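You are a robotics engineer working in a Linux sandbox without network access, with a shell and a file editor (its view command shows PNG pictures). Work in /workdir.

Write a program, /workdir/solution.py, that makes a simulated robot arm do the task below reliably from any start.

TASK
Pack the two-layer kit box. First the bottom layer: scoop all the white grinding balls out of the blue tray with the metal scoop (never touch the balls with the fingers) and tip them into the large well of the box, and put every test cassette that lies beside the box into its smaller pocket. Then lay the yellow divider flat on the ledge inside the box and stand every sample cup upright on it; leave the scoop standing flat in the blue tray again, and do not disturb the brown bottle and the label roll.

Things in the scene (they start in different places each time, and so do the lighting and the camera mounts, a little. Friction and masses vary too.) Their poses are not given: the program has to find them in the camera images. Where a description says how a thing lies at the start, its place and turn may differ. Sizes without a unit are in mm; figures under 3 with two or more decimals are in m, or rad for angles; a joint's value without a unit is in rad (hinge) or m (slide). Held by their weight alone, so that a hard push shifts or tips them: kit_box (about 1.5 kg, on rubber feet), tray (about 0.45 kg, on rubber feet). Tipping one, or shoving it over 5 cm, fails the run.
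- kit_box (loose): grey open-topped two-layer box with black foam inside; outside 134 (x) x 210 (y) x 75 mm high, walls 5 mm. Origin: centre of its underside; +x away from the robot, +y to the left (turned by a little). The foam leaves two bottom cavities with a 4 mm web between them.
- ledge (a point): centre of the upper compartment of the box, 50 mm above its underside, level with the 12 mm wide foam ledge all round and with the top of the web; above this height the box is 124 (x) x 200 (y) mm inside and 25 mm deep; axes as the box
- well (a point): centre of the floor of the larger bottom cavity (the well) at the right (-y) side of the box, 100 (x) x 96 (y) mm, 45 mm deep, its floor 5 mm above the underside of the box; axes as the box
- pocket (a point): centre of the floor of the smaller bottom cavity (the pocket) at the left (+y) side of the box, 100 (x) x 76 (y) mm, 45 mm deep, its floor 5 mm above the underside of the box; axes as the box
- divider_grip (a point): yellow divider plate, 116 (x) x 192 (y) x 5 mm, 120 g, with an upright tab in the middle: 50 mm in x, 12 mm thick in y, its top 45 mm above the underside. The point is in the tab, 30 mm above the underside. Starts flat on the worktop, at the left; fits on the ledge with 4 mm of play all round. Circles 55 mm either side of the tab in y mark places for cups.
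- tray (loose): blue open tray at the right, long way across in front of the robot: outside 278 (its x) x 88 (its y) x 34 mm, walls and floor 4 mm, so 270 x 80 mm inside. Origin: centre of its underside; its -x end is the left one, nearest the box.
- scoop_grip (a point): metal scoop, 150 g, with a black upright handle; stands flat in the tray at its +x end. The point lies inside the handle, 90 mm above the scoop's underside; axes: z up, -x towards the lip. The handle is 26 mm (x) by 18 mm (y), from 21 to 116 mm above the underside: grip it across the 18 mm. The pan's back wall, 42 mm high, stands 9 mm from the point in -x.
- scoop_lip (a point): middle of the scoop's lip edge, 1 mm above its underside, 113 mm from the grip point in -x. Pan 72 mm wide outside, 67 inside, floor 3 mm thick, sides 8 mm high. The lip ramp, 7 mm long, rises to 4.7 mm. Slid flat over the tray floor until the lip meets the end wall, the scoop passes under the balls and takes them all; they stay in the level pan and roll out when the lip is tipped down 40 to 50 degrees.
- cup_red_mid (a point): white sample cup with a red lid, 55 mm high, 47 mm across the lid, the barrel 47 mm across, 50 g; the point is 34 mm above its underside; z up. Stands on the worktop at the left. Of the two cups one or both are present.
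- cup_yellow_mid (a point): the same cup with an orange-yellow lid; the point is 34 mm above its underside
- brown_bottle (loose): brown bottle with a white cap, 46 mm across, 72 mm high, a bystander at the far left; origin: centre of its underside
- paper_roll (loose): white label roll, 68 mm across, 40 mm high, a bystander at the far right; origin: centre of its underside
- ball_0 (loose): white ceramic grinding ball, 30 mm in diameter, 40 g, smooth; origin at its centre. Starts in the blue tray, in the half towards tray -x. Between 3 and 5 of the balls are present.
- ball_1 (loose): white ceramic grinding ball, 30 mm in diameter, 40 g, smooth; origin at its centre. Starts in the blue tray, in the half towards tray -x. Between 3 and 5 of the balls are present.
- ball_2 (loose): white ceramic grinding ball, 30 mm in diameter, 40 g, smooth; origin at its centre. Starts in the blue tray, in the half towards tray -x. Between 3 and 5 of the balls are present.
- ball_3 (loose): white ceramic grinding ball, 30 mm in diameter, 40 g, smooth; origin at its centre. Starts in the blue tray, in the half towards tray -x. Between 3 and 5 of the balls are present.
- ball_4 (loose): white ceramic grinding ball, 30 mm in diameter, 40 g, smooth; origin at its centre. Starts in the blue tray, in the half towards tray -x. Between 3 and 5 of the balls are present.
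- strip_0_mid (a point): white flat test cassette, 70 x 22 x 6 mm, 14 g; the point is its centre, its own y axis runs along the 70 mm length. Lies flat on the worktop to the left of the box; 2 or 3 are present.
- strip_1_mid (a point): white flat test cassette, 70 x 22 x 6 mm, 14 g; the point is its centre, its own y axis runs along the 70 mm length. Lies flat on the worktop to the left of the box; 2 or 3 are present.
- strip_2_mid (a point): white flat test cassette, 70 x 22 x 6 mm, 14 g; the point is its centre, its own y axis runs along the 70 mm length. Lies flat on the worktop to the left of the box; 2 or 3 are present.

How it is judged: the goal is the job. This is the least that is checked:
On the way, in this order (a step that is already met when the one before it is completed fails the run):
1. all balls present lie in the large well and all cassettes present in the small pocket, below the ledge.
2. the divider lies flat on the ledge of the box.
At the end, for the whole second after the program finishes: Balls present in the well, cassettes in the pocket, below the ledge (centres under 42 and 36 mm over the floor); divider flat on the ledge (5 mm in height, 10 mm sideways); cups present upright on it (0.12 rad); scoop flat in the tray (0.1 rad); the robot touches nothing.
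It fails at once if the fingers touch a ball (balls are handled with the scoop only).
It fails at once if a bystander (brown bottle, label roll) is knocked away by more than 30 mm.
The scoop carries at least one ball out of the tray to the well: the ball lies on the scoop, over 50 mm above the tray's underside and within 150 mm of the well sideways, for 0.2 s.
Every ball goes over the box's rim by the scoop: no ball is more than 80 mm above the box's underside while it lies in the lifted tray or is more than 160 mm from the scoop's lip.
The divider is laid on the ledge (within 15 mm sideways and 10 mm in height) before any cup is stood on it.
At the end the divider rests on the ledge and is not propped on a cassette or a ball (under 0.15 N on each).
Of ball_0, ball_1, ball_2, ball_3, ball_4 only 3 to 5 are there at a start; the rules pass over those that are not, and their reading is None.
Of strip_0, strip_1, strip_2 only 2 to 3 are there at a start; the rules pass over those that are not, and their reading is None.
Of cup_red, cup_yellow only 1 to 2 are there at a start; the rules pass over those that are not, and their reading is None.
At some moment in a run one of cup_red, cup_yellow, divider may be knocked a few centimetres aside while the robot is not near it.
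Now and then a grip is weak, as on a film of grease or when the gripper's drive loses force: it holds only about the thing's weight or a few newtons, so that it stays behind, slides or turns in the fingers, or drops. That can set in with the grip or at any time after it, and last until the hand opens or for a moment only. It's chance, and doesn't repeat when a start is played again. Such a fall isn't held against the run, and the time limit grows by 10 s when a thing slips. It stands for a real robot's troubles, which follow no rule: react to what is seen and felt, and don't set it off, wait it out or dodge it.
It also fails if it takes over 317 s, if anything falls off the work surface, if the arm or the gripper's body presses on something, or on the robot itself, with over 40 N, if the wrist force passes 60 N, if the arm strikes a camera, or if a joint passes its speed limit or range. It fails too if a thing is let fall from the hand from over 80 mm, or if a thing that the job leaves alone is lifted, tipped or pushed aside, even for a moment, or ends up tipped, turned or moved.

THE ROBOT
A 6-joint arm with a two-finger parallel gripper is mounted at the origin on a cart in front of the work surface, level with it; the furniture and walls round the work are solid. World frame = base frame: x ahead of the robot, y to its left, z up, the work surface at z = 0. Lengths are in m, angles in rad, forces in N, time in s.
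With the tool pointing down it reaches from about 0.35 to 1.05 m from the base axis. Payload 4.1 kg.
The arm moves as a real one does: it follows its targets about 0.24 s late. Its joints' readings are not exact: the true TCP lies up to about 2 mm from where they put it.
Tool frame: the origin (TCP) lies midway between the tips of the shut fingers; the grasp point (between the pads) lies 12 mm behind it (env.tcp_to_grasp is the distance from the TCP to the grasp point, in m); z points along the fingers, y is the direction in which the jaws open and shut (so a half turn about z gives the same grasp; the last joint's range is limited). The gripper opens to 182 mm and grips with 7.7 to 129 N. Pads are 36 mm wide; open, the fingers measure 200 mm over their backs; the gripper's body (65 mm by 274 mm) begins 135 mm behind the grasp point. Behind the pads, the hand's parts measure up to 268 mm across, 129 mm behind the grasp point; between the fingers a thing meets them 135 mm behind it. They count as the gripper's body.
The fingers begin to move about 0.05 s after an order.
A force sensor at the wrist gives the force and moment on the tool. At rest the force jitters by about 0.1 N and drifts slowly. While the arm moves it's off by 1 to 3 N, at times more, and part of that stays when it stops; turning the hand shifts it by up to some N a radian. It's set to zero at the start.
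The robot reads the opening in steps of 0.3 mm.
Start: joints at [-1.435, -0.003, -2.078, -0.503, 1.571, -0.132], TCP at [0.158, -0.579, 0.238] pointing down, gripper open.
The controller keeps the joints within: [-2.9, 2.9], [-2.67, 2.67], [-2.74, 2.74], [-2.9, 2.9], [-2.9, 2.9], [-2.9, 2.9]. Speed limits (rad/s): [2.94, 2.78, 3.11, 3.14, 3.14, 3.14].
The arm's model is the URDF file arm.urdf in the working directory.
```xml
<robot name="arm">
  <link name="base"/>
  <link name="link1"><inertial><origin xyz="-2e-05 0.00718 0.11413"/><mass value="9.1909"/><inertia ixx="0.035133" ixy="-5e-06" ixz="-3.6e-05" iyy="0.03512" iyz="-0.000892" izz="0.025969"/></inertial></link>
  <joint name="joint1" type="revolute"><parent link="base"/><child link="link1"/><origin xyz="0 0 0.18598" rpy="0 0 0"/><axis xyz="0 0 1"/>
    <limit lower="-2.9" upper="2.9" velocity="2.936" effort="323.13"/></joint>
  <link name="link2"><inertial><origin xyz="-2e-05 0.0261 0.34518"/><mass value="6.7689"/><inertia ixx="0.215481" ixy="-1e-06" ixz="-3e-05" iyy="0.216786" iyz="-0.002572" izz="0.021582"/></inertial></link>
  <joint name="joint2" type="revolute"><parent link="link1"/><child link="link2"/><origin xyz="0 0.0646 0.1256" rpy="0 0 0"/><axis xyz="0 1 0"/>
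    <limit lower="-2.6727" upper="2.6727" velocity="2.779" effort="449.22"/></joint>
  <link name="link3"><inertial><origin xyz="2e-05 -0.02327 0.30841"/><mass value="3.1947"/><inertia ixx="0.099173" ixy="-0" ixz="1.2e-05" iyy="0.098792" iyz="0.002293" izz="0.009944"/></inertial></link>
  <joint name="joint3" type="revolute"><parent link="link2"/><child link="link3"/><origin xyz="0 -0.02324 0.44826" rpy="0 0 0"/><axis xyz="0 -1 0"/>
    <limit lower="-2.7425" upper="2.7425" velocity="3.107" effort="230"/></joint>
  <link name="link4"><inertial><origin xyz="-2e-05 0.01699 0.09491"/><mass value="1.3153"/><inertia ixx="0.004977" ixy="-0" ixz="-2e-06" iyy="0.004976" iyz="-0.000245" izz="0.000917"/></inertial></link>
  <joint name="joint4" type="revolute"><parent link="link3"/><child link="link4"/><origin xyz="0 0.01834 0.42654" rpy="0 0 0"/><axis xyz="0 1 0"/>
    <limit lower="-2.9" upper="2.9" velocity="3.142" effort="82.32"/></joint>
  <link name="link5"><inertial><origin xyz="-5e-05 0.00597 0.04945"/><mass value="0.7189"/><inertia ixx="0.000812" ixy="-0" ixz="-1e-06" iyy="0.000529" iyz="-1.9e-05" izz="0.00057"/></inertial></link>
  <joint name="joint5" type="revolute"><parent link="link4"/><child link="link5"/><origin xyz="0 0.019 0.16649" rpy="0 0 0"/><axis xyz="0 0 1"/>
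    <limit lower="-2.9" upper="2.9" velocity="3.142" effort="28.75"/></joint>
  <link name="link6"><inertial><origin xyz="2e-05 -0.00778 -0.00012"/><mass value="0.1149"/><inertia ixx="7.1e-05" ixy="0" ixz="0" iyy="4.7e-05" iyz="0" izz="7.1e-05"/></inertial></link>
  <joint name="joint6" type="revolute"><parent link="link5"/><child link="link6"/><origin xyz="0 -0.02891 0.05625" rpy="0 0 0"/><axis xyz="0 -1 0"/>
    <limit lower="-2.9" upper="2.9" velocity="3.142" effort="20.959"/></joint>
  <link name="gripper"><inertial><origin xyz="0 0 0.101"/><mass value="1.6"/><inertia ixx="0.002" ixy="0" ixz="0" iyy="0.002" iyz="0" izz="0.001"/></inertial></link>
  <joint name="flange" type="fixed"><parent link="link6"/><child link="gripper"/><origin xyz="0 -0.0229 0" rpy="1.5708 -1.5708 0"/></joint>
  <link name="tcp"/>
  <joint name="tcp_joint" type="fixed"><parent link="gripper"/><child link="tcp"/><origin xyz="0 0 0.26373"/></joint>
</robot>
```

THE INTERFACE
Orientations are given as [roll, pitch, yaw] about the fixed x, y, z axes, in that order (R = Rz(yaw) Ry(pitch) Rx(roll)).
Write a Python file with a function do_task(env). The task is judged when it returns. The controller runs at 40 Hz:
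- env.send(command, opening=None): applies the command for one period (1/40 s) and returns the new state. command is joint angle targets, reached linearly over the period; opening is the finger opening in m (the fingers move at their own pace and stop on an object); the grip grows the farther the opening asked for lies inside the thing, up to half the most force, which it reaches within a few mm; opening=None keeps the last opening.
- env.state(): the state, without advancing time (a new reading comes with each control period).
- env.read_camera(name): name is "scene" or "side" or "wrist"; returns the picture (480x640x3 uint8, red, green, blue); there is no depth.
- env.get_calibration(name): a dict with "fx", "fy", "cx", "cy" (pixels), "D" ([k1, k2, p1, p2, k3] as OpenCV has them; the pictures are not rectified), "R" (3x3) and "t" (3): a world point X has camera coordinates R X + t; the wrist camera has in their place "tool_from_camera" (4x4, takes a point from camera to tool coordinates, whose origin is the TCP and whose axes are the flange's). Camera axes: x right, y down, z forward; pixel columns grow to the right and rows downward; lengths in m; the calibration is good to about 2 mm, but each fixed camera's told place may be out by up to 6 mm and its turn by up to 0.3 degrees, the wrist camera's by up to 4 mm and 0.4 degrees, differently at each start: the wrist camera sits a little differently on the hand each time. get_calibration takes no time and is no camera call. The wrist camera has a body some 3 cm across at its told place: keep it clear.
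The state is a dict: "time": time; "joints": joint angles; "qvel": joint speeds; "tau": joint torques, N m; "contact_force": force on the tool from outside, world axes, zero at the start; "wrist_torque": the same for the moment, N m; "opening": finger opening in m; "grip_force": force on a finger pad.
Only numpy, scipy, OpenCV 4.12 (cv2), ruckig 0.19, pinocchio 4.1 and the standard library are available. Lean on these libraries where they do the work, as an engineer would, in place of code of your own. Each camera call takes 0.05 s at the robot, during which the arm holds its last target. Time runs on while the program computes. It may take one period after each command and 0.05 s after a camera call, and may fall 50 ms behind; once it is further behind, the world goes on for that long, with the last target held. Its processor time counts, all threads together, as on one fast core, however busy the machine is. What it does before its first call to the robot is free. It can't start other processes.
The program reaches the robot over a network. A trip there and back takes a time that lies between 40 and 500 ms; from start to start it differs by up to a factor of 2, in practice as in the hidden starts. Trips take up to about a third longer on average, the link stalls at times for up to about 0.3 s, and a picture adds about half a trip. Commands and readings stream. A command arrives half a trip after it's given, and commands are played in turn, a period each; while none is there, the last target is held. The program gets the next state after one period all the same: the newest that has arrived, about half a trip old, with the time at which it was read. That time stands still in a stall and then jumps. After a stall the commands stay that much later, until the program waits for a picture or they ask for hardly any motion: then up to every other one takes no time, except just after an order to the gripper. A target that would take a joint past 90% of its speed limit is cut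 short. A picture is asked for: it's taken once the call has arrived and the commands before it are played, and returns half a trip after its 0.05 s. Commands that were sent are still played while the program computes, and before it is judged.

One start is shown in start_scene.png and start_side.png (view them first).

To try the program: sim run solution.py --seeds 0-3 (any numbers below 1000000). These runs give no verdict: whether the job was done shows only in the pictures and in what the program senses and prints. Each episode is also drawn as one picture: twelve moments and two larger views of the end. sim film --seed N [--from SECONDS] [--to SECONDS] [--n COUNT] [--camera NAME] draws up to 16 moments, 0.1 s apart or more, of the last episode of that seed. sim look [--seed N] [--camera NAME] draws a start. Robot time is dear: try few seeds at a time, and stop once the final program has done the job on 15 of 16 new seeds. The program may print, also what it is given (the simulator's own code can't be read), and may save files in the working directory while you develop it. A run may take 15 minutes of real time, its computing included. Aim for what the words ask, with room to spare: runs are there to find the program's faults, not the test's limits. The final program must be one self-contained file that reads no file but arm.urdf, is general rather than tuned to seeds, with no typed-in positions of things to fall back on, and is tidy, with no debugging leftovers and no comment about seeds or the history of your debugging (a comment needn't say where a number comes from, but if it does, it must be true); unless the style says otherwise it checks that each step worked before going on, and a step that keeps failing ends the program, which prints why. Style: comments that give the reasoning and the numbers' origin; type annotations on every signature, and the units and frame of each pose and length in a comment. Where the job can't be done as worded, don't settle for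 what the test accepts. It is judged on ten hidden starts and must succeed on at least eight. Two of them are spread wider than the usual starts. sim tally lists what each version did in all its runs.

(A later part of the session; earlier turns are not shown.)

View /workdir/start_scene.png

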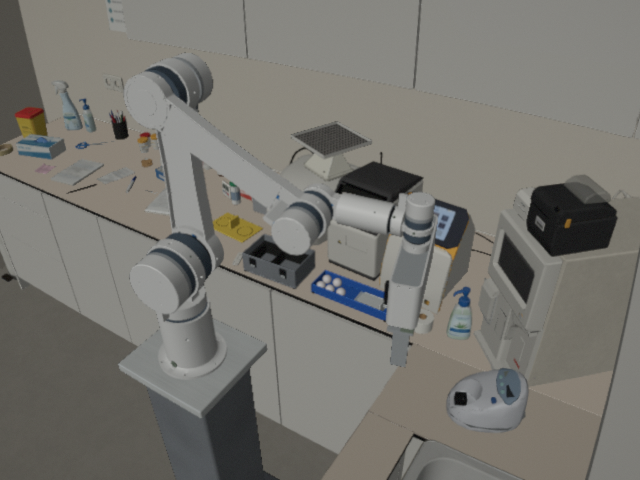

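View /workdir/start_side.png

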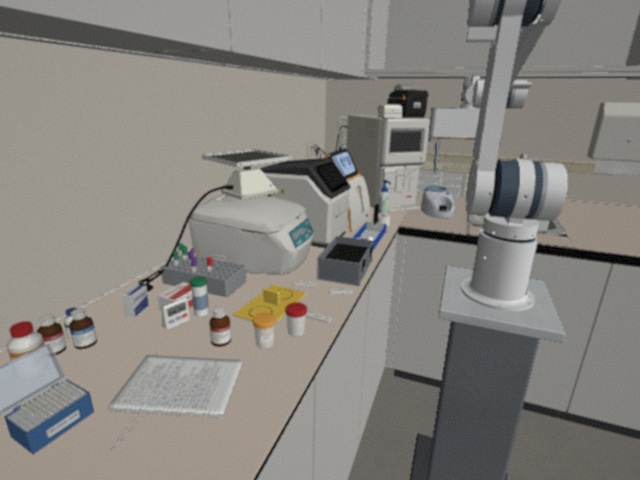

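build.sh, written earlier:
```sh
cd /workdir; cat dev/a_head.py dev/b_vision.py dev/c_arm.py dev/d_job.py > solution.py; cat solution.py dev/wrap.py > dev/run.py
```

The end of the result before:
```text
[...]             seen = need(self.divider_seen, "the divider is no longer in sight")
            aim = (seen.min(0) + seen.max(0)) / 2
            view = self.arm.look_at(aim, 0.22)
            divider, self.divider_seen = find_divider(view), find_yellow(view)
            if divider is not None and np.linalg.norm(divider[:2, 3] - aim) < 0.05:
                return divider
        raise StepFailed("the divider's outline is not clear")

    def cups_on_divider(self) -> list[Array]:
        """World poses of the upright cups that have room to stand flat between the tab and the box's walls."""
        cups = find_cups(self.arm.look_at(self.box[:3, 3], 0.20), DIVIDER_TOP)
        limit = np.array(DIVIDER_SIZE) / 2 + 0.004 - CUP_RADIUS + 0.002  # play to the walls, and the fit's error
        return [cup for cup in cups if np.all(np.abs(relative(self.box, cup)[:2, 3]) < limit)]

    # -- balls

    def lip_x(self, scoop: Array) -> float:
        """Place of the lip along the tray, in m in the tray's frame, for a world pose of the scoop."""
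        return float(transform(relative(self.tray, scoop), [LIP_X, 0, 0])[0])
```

```bash
cd /workdir; sh dev/build.sh; python -m pyflakes solution.py; awk 'length>120{print FILENAME": "FNR}' dev/[a-d]_*.py; cat dev/a_head.py dev/b_vision.py | head -c 29000
```

```bash
cd /workdir; cat dev/a_head.py dev/b_vision.py | tail -c +29001; cat dev/c_arm.py
```

```bash
cd /workdir; head -c 29000 dev/d_job.py
```

```bash
cd /workdir; tail -c +29001 dev/d_job.py; sim tally
```

```text
solution.py:17:1: 'dataclasses.replace' imported but unused
dev/b_vision.py: 335
dev/d_job.py: 228
"""Pack the two-layer kit box: balls and cassettes below, then the divider, then the cups.

Everything is found with the wrist camera. Colour gives a rough place, a fit of the thing's known
edges gives the exact one, and the camera's seat on the hand is refined from several views of the
box. Each step ends with a look or a touch that shows whether it worked.

The scoop, and at times the divider, are not gripped across their thin sides, because the hand's
274 mm long body would then run into the instruments behind them
(see `grip_scoop` and `divider_grips`).

Units are m, rad, N and s. A pose is a 4x4 matrix, world-from-thing unless its comment says
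otherwise. The world frame is the robot's base frame, with the worktop at z = 0.
"""
from __future__ import annotations

from collections import deque
from dataclasses import dataclass, replace
from itertools import product
from typing import Any, Callable, Iterable, Iterator, Sequence

import cv2
import numpy as np
import pinocchio as pin
import ruckig
from scipy.ndimage import map_coordinates
from scipy.optimize import least_squares

Array = np.ndarray
Feature = Callable[[Array], Array]  # RGB picture -> one channel in which a thing is bright

# Sizes from the task description, in m, each in the thing's own frame (origin: middle of its underside).
BOX_SIZE, BOX_HEIGHT = (0.134, 0.210), 0.075
BOX_FLOOR, LEDGE_HEIGHT = 0.005, 0.050
WELL_Y, WELL_SIZE = -0.040, (0.100, 0.096)  # the centres follow from the 12 mm ledge and 4 mm web
POCKET_Y, POCKET_SIZE = 0.050, (0.100, 0.076)
TRAY_SIZE, TRAY_HEIGHT, TRAY_WALL = (0.278, 0.088), 0.034, 0.004
DIVIDER_SIZE, DIVIDER_THICKNESS = (0.116, 0.192), 0.005
TAB_SIZE, TAB_HEIGHT, CUP_PLACE_Y = (0.050, 0.012), 0.045, 0.055
CASSETTE_SIZE, CASSETTE_THICKNESS = (0.022, 0.070), 0.006
CUP_RADIUS = 0.0235
BOTTLE_RADIUS = 0.023
BALL_RADIUS = 0.015
# The scoop's origin is on its underside, straight below the grip point; -x is towards the lip.
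LIP_X, HEEL_X, PAN_WIDTH, PAN_SIDE_HEIGHT = -0.113, -0.009, 0.072, 0.008
HANDLE_SIZE, HANDLE_TOP = (0.026, 0.018), 0.116
# Triangulated from wrist pictures: a cup's lid ends higher and wider than the stated 55 x 47 mm.
LID_RADIUS, LID_TOP = 0.0253, 0.065
# The hand, in m in the tool frame.
FULL_OPENING, PAD_WIDTH = 0.182, 0.036
BODY_SIZE, BODY_BEHIND_TCP = (0.065, 0.274), 0.147
FINGER_THICKNESS = 0.012  # of their lower part; they taper from about 16 mm at the root to 9 mm

# The fixed cell, in m in the world frame, as measured in the camera pictures.
BENCH_EDGE_X = 0.365
# Outlines (x, y) of the instruments along the back of the bench, at the heights where the hand's body
# passes them, and the heights of their fronts.
CENTRIFUGE = np.array([[0.595, -0.07], [0.595, 0.15], [0.615, 0.18], [0.645, 0.20], [0.90, 0.22], [0.90, -0.07]])
ANALYSERS = np.array([[0.545, -0.53], [0.545, -0.115], [0.90, -0.115], [0.90, -0.53]])
INSTRUMENTS = ((CENTRIFUGE, 0.19), (ANALYSERS, 0.30))


class StepFailed(Exception):
    """A step did not work; the message says why."""


def need(thing: Any, complaint: str) -> Any:
    """Pass on `thing`, unless it is None or false: then the step fails with the complaint."""
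    if thing is None or (isinstance(thing, (bool, np.bool_)) and not thing):
        raise StepFailed(complaint)
    return thing


# ---------------------------------------------------------------- geometry

def frame(x: float = 0.0, y: float = 0.0, z: float = 0.0, yaw: float = 0.0, pitch: float = 0.0) -> Array:
    """Pose with its origin at (x, y, z) m, pitched about its y axis and turned about z (rad)."""
    return pin.SE3(pin.rpy.rpyToMatrix(0.0, pitch, yaw), np.array([x, y, z], float)).homogeneous


def hand_down(x: float, y: float, z: float, yaw: float = 0.0) -> Array:
    """Pose of the tool pointing down at (x, y, z) m; `yaw` is the heading of its camera side, tool +x."""
    return frame(x, y, z, yaw) @ np.diag([1.0, -1.0, -1.0, 1.0])


def raised(pose: Array, height: float) -> Array:
    """The pose moved up by `height` m."""
    return frame(z=height) @ pose


def at_height(pose: Array, z: float) -> Array:
    """The pose moved vertically to world height `z` m."""
    return raised(pose, z - pose[2, 3])


def heading(pose: Array) -> float:
    """Direction of the pose's x axis about z, in rad."""
    return float(np.arctan2(pose[1, 0], pose[0, 0]))


def slant(pose: Array) -> float:
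    """Angle between the pose's z axis and the vertical, in rad."""
    return float(np.arccos(min(1.0, abs(pose[2, 2]))))


def distance(first: Array, second: Array) -> float:
    """Distance in m between the origins of two poses."""
    return float(np.linalg.norm(first[:3, 3] - second[:3, 3]))


def half_turn_towards(yaw: float, target: float) -> float:
    """`yaw` plus the whole number of half turns that brings it nearest to `target` (rad)."""
    return target + (yaw - target + np.pi / 2) % np.pi - np.pi / 2


def transform(pose: Array, points: Array) -> Array:
    """Points (..., 3) of the pose's own frame, in its parent frame."""
    return np.asarray(points) @ pose[:3, :3].T + pose[:3, 3]


def relative(parent: Array, pose: Array) -> Array:
    """The pose as seen from the frame `parent`."""
    return np.linalg.solve(parent, pose)


def nudged(pose: Array, twist: Array) -> Array:
    """The pose moved by a twist (3 shifts in m, 3 turns in rad) of its own frame."""
    return pose @ pin.exp6(twist).homogeneous


def rectangle(size: Sequence[float], x: float = 0.0, y: float = 0.0) -> Array:
    """Corners (4, 2), anticlockwise, of a rectangle of `size` m centred on (x, y)."""
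    return np.array([[1, -1], [1, 1], [-1, 1], [-1, -1]]) * np.array(size) / 2 + [x, y]


def circle(radius: float) -> Array:
    """Corners (64, 2), anticlockwise, of a polygon that stands for a circle of `radius` m."""
    angles = np.linspace(0, 2 * np.pi, 64, endpoint=False)
    return radius * np.c_[np.cos(angles), np.sin(angles)]


def prism(polygon: Array, bottom: float, top: float) -> Array:
    """Corners (2n, 3) of the upright prism on a polygon, between two heights in m."""
    return np.array([[x, y, z] for z in (bottom, top) for x, y in polygon])


def footprint(pose: Array, polygon: Array) -> Array:
    """World (x, y) corners of a polygon drawn in the pose's xy plane."""
    return polygon @ pose[:2, :2].T + pose[:2, 3]


def gap(first: Array, second: Array) -> float:
    """Widest gap in m between two convex polygons across any of their sides; negative if they overlap."""
    sides = np.vstack([np.roll(polygon, 1, axis=0) - polygon for polygon in (first, second)])
    normals = sides[:, ::-1] * [1, -1] / np.linalg.norm(sides, axis=1, keepdims=True)
    a, b = first @ normals.T, second @ normals.T
    return float(np.maximum(a.min(0) - b.max(0), b.min(0) - a.max(0)).max())


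# ---------------------------------------------------------------- pictures

@dataclass
class Plan:
    """A picture redrawn as seen from straight above, true to scale on one level plane."""

    rgb: Array  # columns run along the plane's x axis, rows along its y axis
    seen: Array  # False where the hand hides the plane or the picture ends
    from_pixel: Array  # 4x4, takes (column, row, 0) to world m
    scale: float  # m per pixel

    def point(self, column: float, row: float) -> Array:
        """World point in m under a pixel."""
        return transform(self.from_pixel, [column, row, 0.0])

    def rectangle_around(self, pixels: Array) -> tuple[Array, float, float]:
        """Smallest rectangle round the pixels: its pose with y along the long side, its width and length in m."""
        corners = np.array([self.point(*corner) for corner in cv2.boxPoints(cv2.minAreaRect(pixels))])
        short, long = sorted([corners[1] - corners[0], corners[2] - corners[1]], key=np.linalg.norm)
        yaw = half_turn_towards(np.arctan2(long[1], long[0]) - np.pi / 2, 0.0)
        return frame(*corners.mean(0)[:2], 0.0, yaw), float(np.linalg.norm(short)), float(np.linalg.norm(long))

    def hull(self, pixels: Array) -> Array:
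        """World (x, y) corners of the pixels' convex hull."""
        return np.array([self.point(*pixel)[:2] for pixel in cv2.convexHull(pixels)[:, 0]])

    def area(self, contour: Array) -> float:
        """Area inside a contour in square metres."""
        return cv2.contourArea(contour) * self.scale ** 2

    def balanced(self) -> Array:
        """Colours divided by the worktop's, which cancels the exposure and the tint of the light."""
        pixels = self.rgb[self.seen][::7]
        pale = pixels[pixels.min(1) > 0.6 * pixels.max(1)]
        return self.rgb / np.median(pale[pale[:, 0] >= np.median(pale[:, 0])], axis=0)

    def kernel(self, polygon: Array) -> Array:
        """Mask of a polygon (m, about its own origin) in a window that reaches 45 mm each way."""
        half = round(0.045 / self.scale)
        mask = np.zeros((2 * half + 1, 2 * half + 1), np.float32)
        return cv2.fillConvexPoly(mask, np.round((polygon / self.scale + half) * 16).astype(np.int32), 1.0, shift=4)


class Lens:
    """The wrist camera's pinhole model and its seat on the hand."""

    def __init__(self, calibration: dict[str, Any]) -> None:
        self.matrix = np.array([[calibration["fx"], 0, calibration["cx"]],
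                                [0, calibration["fy"], calibration["cy"]], [0, 0, 1]], float)
        self.seat = np.array(calibration["tool_from_camera"], float)  # tool-from-camera pose
        self.rectify = cv2.initUndistortRectifyMap(self.matrix, np.array(calibration["D"], float), None,
                                                   self.matrix, (640, 480), cv2.CV_32FC1)

    def project(self, camera: Array, points: Array) -> Array:
        """Pixels (n, 2) of points (n, 3) that are given in the same frame as the pose `camera`."""
        rays = (points - camera[:3, 3]) @ camera[:3, :3] @ self.matrix.T
        return rays[:, :2] / np.maximum(rays[:, 2:], 1e-3)


class View:
    """A rectified wrist picture with the tool pose and finger opening (m) at which it was taken."""

    def __init__(self, lens: Lens, picture: Array, tool: Array, opening: float) -> None:
        self.lens, self.tool = lens, tool
        self.rgb = cv2.remap(picture, *lens.rectify, cv2.INTER_LINEAR).astype(np.float32)
        self.seen = np.zeros(picture.shape[:2], np.uint8)
        self.seen[4:-4, 4:-4] = 1
        # The hand's own parts are masked out; the tapering fingers are grown by 2 to 4 mm.
        self.hide(tool, prism(rectangle(BODY_SIZE), -BODY_BEHIND_TCP - 0.03, -BODY_BEHIND_TCP))
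        for side in (-1, 1):
            tip = rectangle((PAD_WIDTH + 0.004, 0.015), 0.0, side * (opening / 2 + 0.0045))
            root = rectangle((PAD_WIDTH + 0.008, 0.026), 0.0, side * (opening / 2 + 0.009))
            self.hide(tool, np.vstack([prism(tip, 0.0, 0.002), prism(root, -BODY_BEHIND_TCP, -0.135)]))

    @property
    def camera(self) -> Array:
        """World pose of the camera."""
        return self.tool @ self.lens.seat

    def project(self, points: Array) -> Array:
        """Pixels (n, 2) of world points (n, 3)."""
        return self.lens.project(self.camera, points)

    def hide(self, pose: Array, corners: Array) -> None:
        """Mask out the convex body with these corners (m, in the frame `pose`)."""
        pixels = self.project(transform(pose, corners)).round().astype(np.int32)
        cv2.fillConvexPoly(self.seen, cv2.convexHull(pixels), 0)

    def plan(self, plane: Array, size: Sequence[float], scale: float = 0.001) -> Plan:
        """The patch of `size` m round the origin of the pose `plane`, at `scale` m per pixel."""
        from_pixel = plane @ frame(-size[0] / 2, -size[1] / 2) @ np.diag([scale, scale, scale, 1.0])
        homography = self.lens.matrix @ relative(self.camera, from_pixel)[:3, [0, 1, 3]]
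        shape = (round(size[0] / scale) + 1, round(size[1] / scale) + 1)
        rgb = cv2.warpPerspective(self.rgb, homography, shape, flags=cv2.INTER_LINEAR | cv2.WARP_INVERSE_MAP)
        seen = cv2.warpPerspective(self.seen, homography, shape, flags=cv2.INTER_NEAREST | cv2.WARP_INVERSE_MAP)
        return Plan(rgb, seen > 0, from_pixel, scale)

    def bench(self, z: float) -> Plan:
        """The front 390 mm of the bench, 330 mm either side of the hand, on the level `z` m."""
        return self.plan(frame(BENCH_EDGE_X + 0.18, self.tool[1, 3], z), (0.42, 0.66), 0.0015)

    def white_level(self) -> float:
        """Red level of the worktop, the brightest large surface in any view."""
        return float(np.percentile(red_level(self.rgb)[self.seen > 0], 90))


def blobs(mask: Array) -> list[Array]:
    """Outer contours (pixels) of a mask's patches, largest first, without specks."""
    mask = cv2.morphologyEx(mask.astype(np.uint8), cv2.MORPH_OPEN, np.ones((3, 3), np.uint8))
    contours, tree = cv2.findContours(mask, cv2.RETR_CCOMP, cv2.CHAIN_APPROX_NONE)
    outer = [contour for k, contour in enumerate(contours) if tree[0, k, 3] < 0 and len(contour) > 20]
    return sorted(outer, key=cv2.contourArea, reverse=True)


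def coverage(mask: Array, kernel: Array) -> Array:
    """For every pixel, the share of the kernel laid there that the mask fills."""
    return cv2.filter2D(mask.astype(np.float32), -1, kernel / kernel.sum(), borderType=cv2.BORDER_CONSTANT)


def peaks(score: Array, least: float, spacing: float) -> list[tuple[int, int]]:
    """(column, row) of the score's maxima above `least`, best first, at least `spacing` pixels apart."""
    score, found = score.copy(), []
    while score.max() > least:
        found.append(cv2.minMaxLoc(score)[3])
        cv2.circle(score, found[-1], round(spacing), -1.0, -1)
    return found


# ---------------------------------------------------------------- edge fitting

@dataclass
class Outline:
    """Points along edges at which `feature` falls off towards the outside; m, in the thing's frame.

    An upright face shows its top edge or its bottom edge as the outline, depending on the side of
    the face that the camera is on. `heights` holds the edge's height for a camera inside and outside.
    """

    points: Array  # (n, 2)
    normals: Array  # (n, 2), outwards
    heights: tuple[float, float]
    feature: Feature

    @staticmethod
    def along(polygon: Array, heights: tuple[float, float], feature: Feature,
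              sides: Iterable[int] | None = None) -> Outline:
        """Points about 3 mm apart on an anticlockwise polygon's sides, clear of its rounded corners."""
        points, normals = [], []
        for side in range(len(polygon)) if sides is None else sides:
            start, step = polygon[side], polygon[(side + 1) % len(polygon)] - polygon[side]
            length = np.linalg.norm(step)
            shares = np.linspace(0.004 / length, 1 - 0.004 / length, int(length / 0.003)) if length > 0.01 else [0.5]
            points += [start + share * step for share in shares]
            normals += [np.array([step[1], -step[0]]) / length] * len(shares)
        return Outline(np.array(points), np.array(normals), heights, feature)


@dataclass
class Matches:
    """Model points paired with the edges found near them in one view."""

    view: View
    points: Array  # (n, 3) m, in the thing's frame
    pixels: Array  # (n, 2), where the edge was found
    normals: Array  # (n, 2), across the edge in the picture
    sought: int  # number of model points that were in sight

    def errors(self, pose: Array, seat: Array) -> Array:
        """Distances in pixels from the edges, for a world pose of the thing and a tool-from-camera pose."""
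        pixels = self.view.lens.project(self.view.tool @ seat, transform(pose, self.points))
        return ((pixels - self.pixels) * self.normals).sum(1)


def match_edges(view: View, outline: Outline, pose: Array, reach: float) -> Matches:
    """Find the steepest fall of the outline's feature within `reach` pixels across each point in sight."""
    eye = relative(pose, view.camera)[:2, 3]
    outside = ((eye - outline.points) * outline.normals).sum(1) > 0
    points = np.c_[outline.points, np.where(outside, outline.heights[1], outline.heights[0])]
    along = np.c_[-outline.normals[:, 1], outline.normals[:, 0], np.zeros(len(points))]
    pixels = view.project(transform(pose, points))
    tangents = view.project(transform(pose, points + 0.001 * along)) - pixels
    normals = tangents[:, ::-1] * [-1, 1] / np.linalg.norm(tangents, axis=1, keepdims=True)

    offsets = np.arange(-reach - 1.5, reach + 1.6, 0.5)
    samples = (pixels[:, None] + offsets[:, None] * normals[:, None]).transpose(2, 0, 1)[::-1]
    in_sight = map_coordinates(view.seen, samples, order=0).all(1)
    colours = np.stack([map_coordinates(view.rgb[..., k], samples, order=1) for k in range(3)], -1)
    profile = outline.feature(colours)
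    fall = profile[:, :-4] - profile[:, 4:]  # over 2 pixels, about the width of the picture's blur
    best = fall[:, 1:-1].argmax(1) + 1
    before, peak, after = (fall[np.arange(len(best)), best + k] for k in (-1, 0, 1))
    vertex = np.clip(0.5 * (after - before) / np.maximum(2 * peak - before - after, 1e-6), -1, 1)
    found = pixels + (offsets[best + 2] + 0.5 * vertex)[:, None] * normals
    keep = in_sight & (peak > 6)  # grey levels; fainter steps are taken for noise
    return Matches(view, points[keep], found[keep], normals[keep], int(in_sight.sum()))


FLAT = (0, 1, 5)  # twist components of a thing that stands level: x, y and yaw
UPRIGHT = (2,)  # of one that can only slide up or down
FREE = (0, 1, 2, 3, 4, 5)


def fit(view: View, model: Sequence[Outline], pose: Array, freedom: Sequence[int] = FLAT,
        reaches: Sequence[float] = (12, 5, 2.5)) -> tuple[Array, float]:
    """Refine a rough world pose on the model's edges. Also returns the share of edge points that agree."""
    axes = np.eye(6)[list(freedom)]
    agreement = 0.0
    for reach in reaches:
        matches = [match_edges(view, outline, pose, reach) for outline in model]
        if sum(len(m.points) for m in matches) < 8:
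            return pose, 0.0

        def errors(step: Array) -> Array:
            moved = nudged(pose, step @ axes)
            # The weak pull towards the start only holds directions that the edges in sight leave open.
            return np.concatenate([m.errors(moved, view.lens.seat) for m in matches] + [10 * step])

        result = least_squares(errors, np.zeros(len(axes)), loss="cauchy", f_scale=reach / 4, max_nfev=20)
        pose = nudged(pose, result.x @ axes)
        agreement = np.count_nonzero(np.abs(result.fun[:-len(axes)]) < 2.0) / sum(m.sought for m in matches)
    return pose, agreement


def refine_seat(lens: Lens, sightings: Sequence[tuple[Sequence[Outline], Array, Sequence[View]]]) -> list[Array]:
    """Correct the camera's seat so that each (model, rough pose, views) is one thing in all its views.

    Views with the hand turned either way show the seat's error with opposite signs, which is what
    tells it apart from the thing's place. Returns the things' world poses.
    """
    matches = [[match_edges(view, outline, own_pose, 2.5)
                for view in views for own_pose in [fit(view, model, pose, FREE)[0]] for outline in model]
               for model, pose, views in sightings]
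    doubt = np.repeat([0.004, np.radians(0.4)], 3)  # the stated bounds on the seat's error

    # Unknowns: the seat's twist, then per thing x, y, yaw and the pixels by which blur moves its edges.
    def poses(unknowns: Array) -> list[Array]:
        return [pose @ frame(x, y, 0.0, yaw)
                for (_, pose, _), (x, y, yaw, _) in zip(sightings, unknowns[6:].reshape(-1, 4))]

    def errors(unknowns: Array) -> Array:
        seat = nudged(lens.seat, unknowns[:6])
        edges = [m.errors(pose, seat) + blur
                 for pose, blur, group in zip(poses(unknowns), unknowns[9::4], matches) for m in group]
        # Neighbouring edge points share their errors, so each counts for little against the prior.
        return np.concatenate([0.5 * np.concatenate(edges), unknowns[:6] / doubt])

    best = least_squares(errors, np.zeros(6 + 4 * len(sightings)), loss="soft_l1", f_scale=0.5).x
    lens.seat = nudged(lens.seat, best[:6])
    return poses(best)


# ---------------------------------------------------------------- the things

def red_level(rgb: Array) -> Array:
    """Bright for white, grey and metal; dark for the blue tray and the black foam."""
    return rgb[..., 0]


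def lack_of_red(rgb: Array) -> Array:
    """Bright for the blue tray against the worktop."""
    return -rgb[..., 0]


def blue_level(rgb: Array) -> Array:
    """Bright for a white cassette against the beige worktop."""
    return rgb[..., 2]


def darkness(rgb: Array) -> Array:
    """Bright for the black handle against the tray and the pan."""
    return -rgb.max(-1)


def yellowness(rgb: Array) -> Array:
    """Bright for the divider against the worktop and the box."""
    return rgb[..., 1] - rgb[..., 2]


def redness(rgb: Array) -> Array:
    """Bright for the red and the orange lid against the worktop and the divider."""
    return rgb[..., 0] - rgb[..., 1]


BOX = [Outline.along(rectangle(size, 0.0, y), (BOX_FLOOR, LEDGE_HEIGHT), red_level)
       for size, y in ((WELL_SIZE, WELL_Y), (POCKET_SIZE, POCKET_Y))]
TRAY = [Outline.along(rectangle(TRAY_SIZE), (TRAY_HEIGHT - 0.002, 0.0), lack_of_red)]  # the rim is rounded
PAN_SHAPE = rectangle((HEEL_X - LIP_X, PAN_WIDTH), (HEEL_X + LIP_X) / 2)
PAN = [Outline.along(PAN_SHAPE, (PAN_SIDE_HEIGHT, PAN_SIDE_HEIGHT), red_level, sides=(1, 3)),
       Outline.along(PAN_SHAPE, (0.001, 0.001), red_level, sides=(2,))]
HANDLE = [Outline.along(rectangle(HANDLE_SIZE), (HANDLE_TOP - 0.002, 0.021), darkness)]
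# In the pictures, the divider's and the cassettes' bevelled top faces end about 0.5 mm inside their sizes.
DIVIDER = [Outline.along(rectangle(np.add(DIVIDER_SIZE, -0.001)), (DIVIDER_THICKNESS,) * 2, yellowness)]
CASSETTE = [Outline.along(rectangle(np.add(CASSETTE_SIZE, -0.001)), (CASSETTE_THICKNESS,) * 2, blue_level)]
LID = [Outline.along(circle(LID_RADIUS), (LID_TOP,) * 2, redness)]


def find_box(view: View) -> Array | None:
    """World pose of the empty box, from its two grey floors set in black foam."""
    plan = view.bench(0.02)
    level = plan.balanced().max(-1)
    for threshold in (0.3, 0.4, 0.22):  # glare lifts the foam's level by a different amount in each light
        floors = []
        for contour in blobs(plan.seen & (level > threshold)):
            inside = cv2.fillPoly(np.zeros(level.shape, np.uint8), [contour], 1)
            border = cv2.dilate(inside, np.ones((9, 9), np.uint8)) > inside
            if 0.004 < plan.area(contour) < 0.020 and np.mean(plan.seen[border] & (level[border] < threshold)) > 0.7:
                floors.append(contour)
        if floors:
            rough, width, length = plan.rectangle_around(np.vstack(floors))
            pose, agreement = fit(view, BOX, rough)
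            if abs(width - 0.100) < 0.025 and abs(length - 0.176) < 0.025 and agreement > 0.5:
                return pose
    return None


def is_blue(rgb: Array) -> Array:
    """Mask of the tray's colour."""
    return (rgb[..., 2] > 1.5 * rgb[..., 0] + 8) & (rgb[..., 2] > 1.2 * rgb[..., 1])


def find_tray(view: View) -> Array | None:
    """World pose of the tray, whose +x end is the right-hand one."""
    plan = view.bench(TRAY_HEIGHT)
    for contour in blobs(plan.seen & is_blue(plan.rgb))[:1]:
        pose, agreement = fit(view, TRAY, plan.rectangle_around(contour)[0] @ frame(yaw=-np.pi / 2))
        if agreement > 0.5:
            return pose
    return None


def find_scoop(view: View, tray: Array) -> Array | None:
    """World pose of the scoop, if it stands flat in the tray with its lip towards the tray's -x end."""
    plan = view.plan(tray @ frame(z=TRAY_WALL + 0.003), (TRAY_SIZE[0], 0.050))
    # Along the tray, the pan is the stretch of its own length with the least blue in it.
    covered = np.convolve((plan.seen & ~is_blue(plan.rgb)).mean(0), np.ones(round(HEEL_X * 1000 - LIP_X * 1000)), "valid")
    best, best_agreement = None, 0.55
    for column in covered.argmax() + np.array([0, 12, 24, 36]):  # balls at the lip lengthen that stretch
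        rough = tray @ frame(column * plan.scale - TRAY_SIZE[0] / 2 - LIP_X, 0.0, TRAY_WALL)
        pose, agreement = fit(view, PAN + HANDLE, rough, reaches=(10, 5, 2.5))
        if agreement > best_agreement:
            best, best_agreement = pose, agreement
    return best


def white_things(view: View, plan: Plan) -> Array:
    """Mask of balls and cassettes in a plan of the tray's or the box's floor."""
    level, white = red_level(plan.rgb), view.white_level()
    # They are about as bright as the worktop, less on their shaded sides; the floors have under 3/4 of that.
    floor = np.percentile(level[plan.seen], 40) if plan.seen.any() else white
    return plan.seen & (level > max(floor + 0.35 * (white - floor), 1.12 * floor))


def find_balls(view: View, floor: Array, size: Sequence[float]) -> list[Array]:
    """World centres of the balls on a floor of `size` m round the world pose `floor`."""
    plan = view.plan(floor @ frame(z=BALL_RADIUS), size)
    white = white_things(view, plan)
    core = coverage(white, plan.kernel(circle(0.010)))
    halo = coverage(white, plan.kernel(circle(0.022)) - plan.kernel(circle(0.016)))
    return [plan.point(*pixel) for pixel in peaks(core - 0.5 * halo, 0.55, 0.020 / plan.scale)]


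def ledge_is_clear(view: View, box: Array) -> bool:
    """Whether the ledge shows only black foam, 2 mm in from its edges."""
    plan = view.plan(box @ frame(z=LEDGE_HEIGHT), np.add(BOX_SIZE, -0.014))
    bright = plan.seen & (red_level(plan.rgb) > 0.5 * view.white_level())
    rim = round(0.008 / plan.scale)
    bright[rim:-rim, rim:-rim] = False
    return bright.sum() * plan.scale ** 2 < 40e-6  # a fortieth of a cassette


def warm_masks(plan: Plan) -> tuple[Array, Array]:
    """Masks of the divider's yellow and of the lids' red and orange."""
    red, green, blue = plan.balanced().transpose(2, 0, 1)
    warm = plan.seen & (red > 0.55) & (blue < 0.62 * red)
    hue = green / np.maximum(red, 0.01)
    # The yellow varies from start to start and can come close to the orange, so its hue is measured.
    yellowish = warm & (hue > 0.8)
    divider_hue = np.median(hue[yellowish]) if yellowish.sum() * plan.scale ** 2 > 0.004 else 0.95
    return warm & (np.abs(hue - divider_hue) < 0.05), warm & (hue < divider_hue - 0.05)


def find_yellow(view: View) -> Array | None:
    """World (x, y) footprint of as much of the divider as is in sight."""
    plan = view.bench(DIVIDER_THICKNESS)
    return next((plan.hull(contour) for contour in blobs(warm_masks(plan)[0]) if plan.area(contour) > 0.001), None)


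def find_divider(view: View) -> Array | None:
    """World pose of the divider: level on the worktop, or else in any pose on or against the box."""
    best, best_agreement = None, 0.6
    for z, freedom in ((0.0, FLAT), (LEDGE_HEIGHT, FREE), (BOX_HEIGHT, FREE), (0.03, FREE), (0.0, FREE)):
        plan = view.bench(z + DIVIDER_THICKNESS)
        for contour in blobs(warm_masks(plan)[0])[:1]:
            rough = raised(plan.rectangle_around(contour)[0], z)
            pose, agreement = fit(view, DIVIDER, rough, freedom, reaches=(20, 10, 5, 2.5))
            if agreement > best_agreement:
                best, best_agreement = pose, agreement
        if best_agreement > 0.85:
            break
    return best


def find_cups(view: View, z: float) -> list[Array]:
    """World poses of the cups that stand upright on the level `z` m."""
    plan = view.bench(z + LID_TOP)
    filled = coverage(warm_masks(plan)[1], plan.kernel(circle(LID_RADIUS)))
    fits = [fit(view, LID, frame(*plan.point(*pixel)[:2], z), (0, 1), reaches=(8, 4, 2.5))
            for pixel in peaks(filled, 0.45, 1.7 * CUP_RADIUS / plan.scale)]
    return [pose for pose, agreement in fits if agreement > 0.6]


def small_white_patches(plan: Plan) -> tuple[Array, Array]:
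    """Masks of the white patches that are small enough to be cassettes, and of the bare worktop."""
    colours = cv2.blur(plan.balanced(), (2, 2))
    bare = plan.seen & (np.abs(colours - 1).max(-1) < 0.15) & (np.abs(colours[..., 2] - colours[..., 0]) < 0.045)
    # A cassette is only a little paler and bluer than the worktop, so the light's slow fall-off is taken out.
    levels = np.where(bare[..., None], 128 * colours, 128).astype(np.uint8)
    red, _, blue = (colours * 128 / cv2.medianBlur(levels, 75)).transpose(2, 0, 1)
    white = (plan.seen & (blue > 1.03) & (blue * blue > 1.1 * red)).astype(np.uint8)
    # The notebook is white too, and its lines of writing cut it into strips; closing makes it one patch.
    for contour in blobs(cv2.morphologyEx(white, cv2.MORPH_CLOSE, np.ones((5, 5), np.uint8))):
        if plan.area(contour) > 4 * np.prod(CASSETTE_SIZE):
            cv2.fillConvexPoly(white, cv2.convexHull(contour), 0)
    return white.
```

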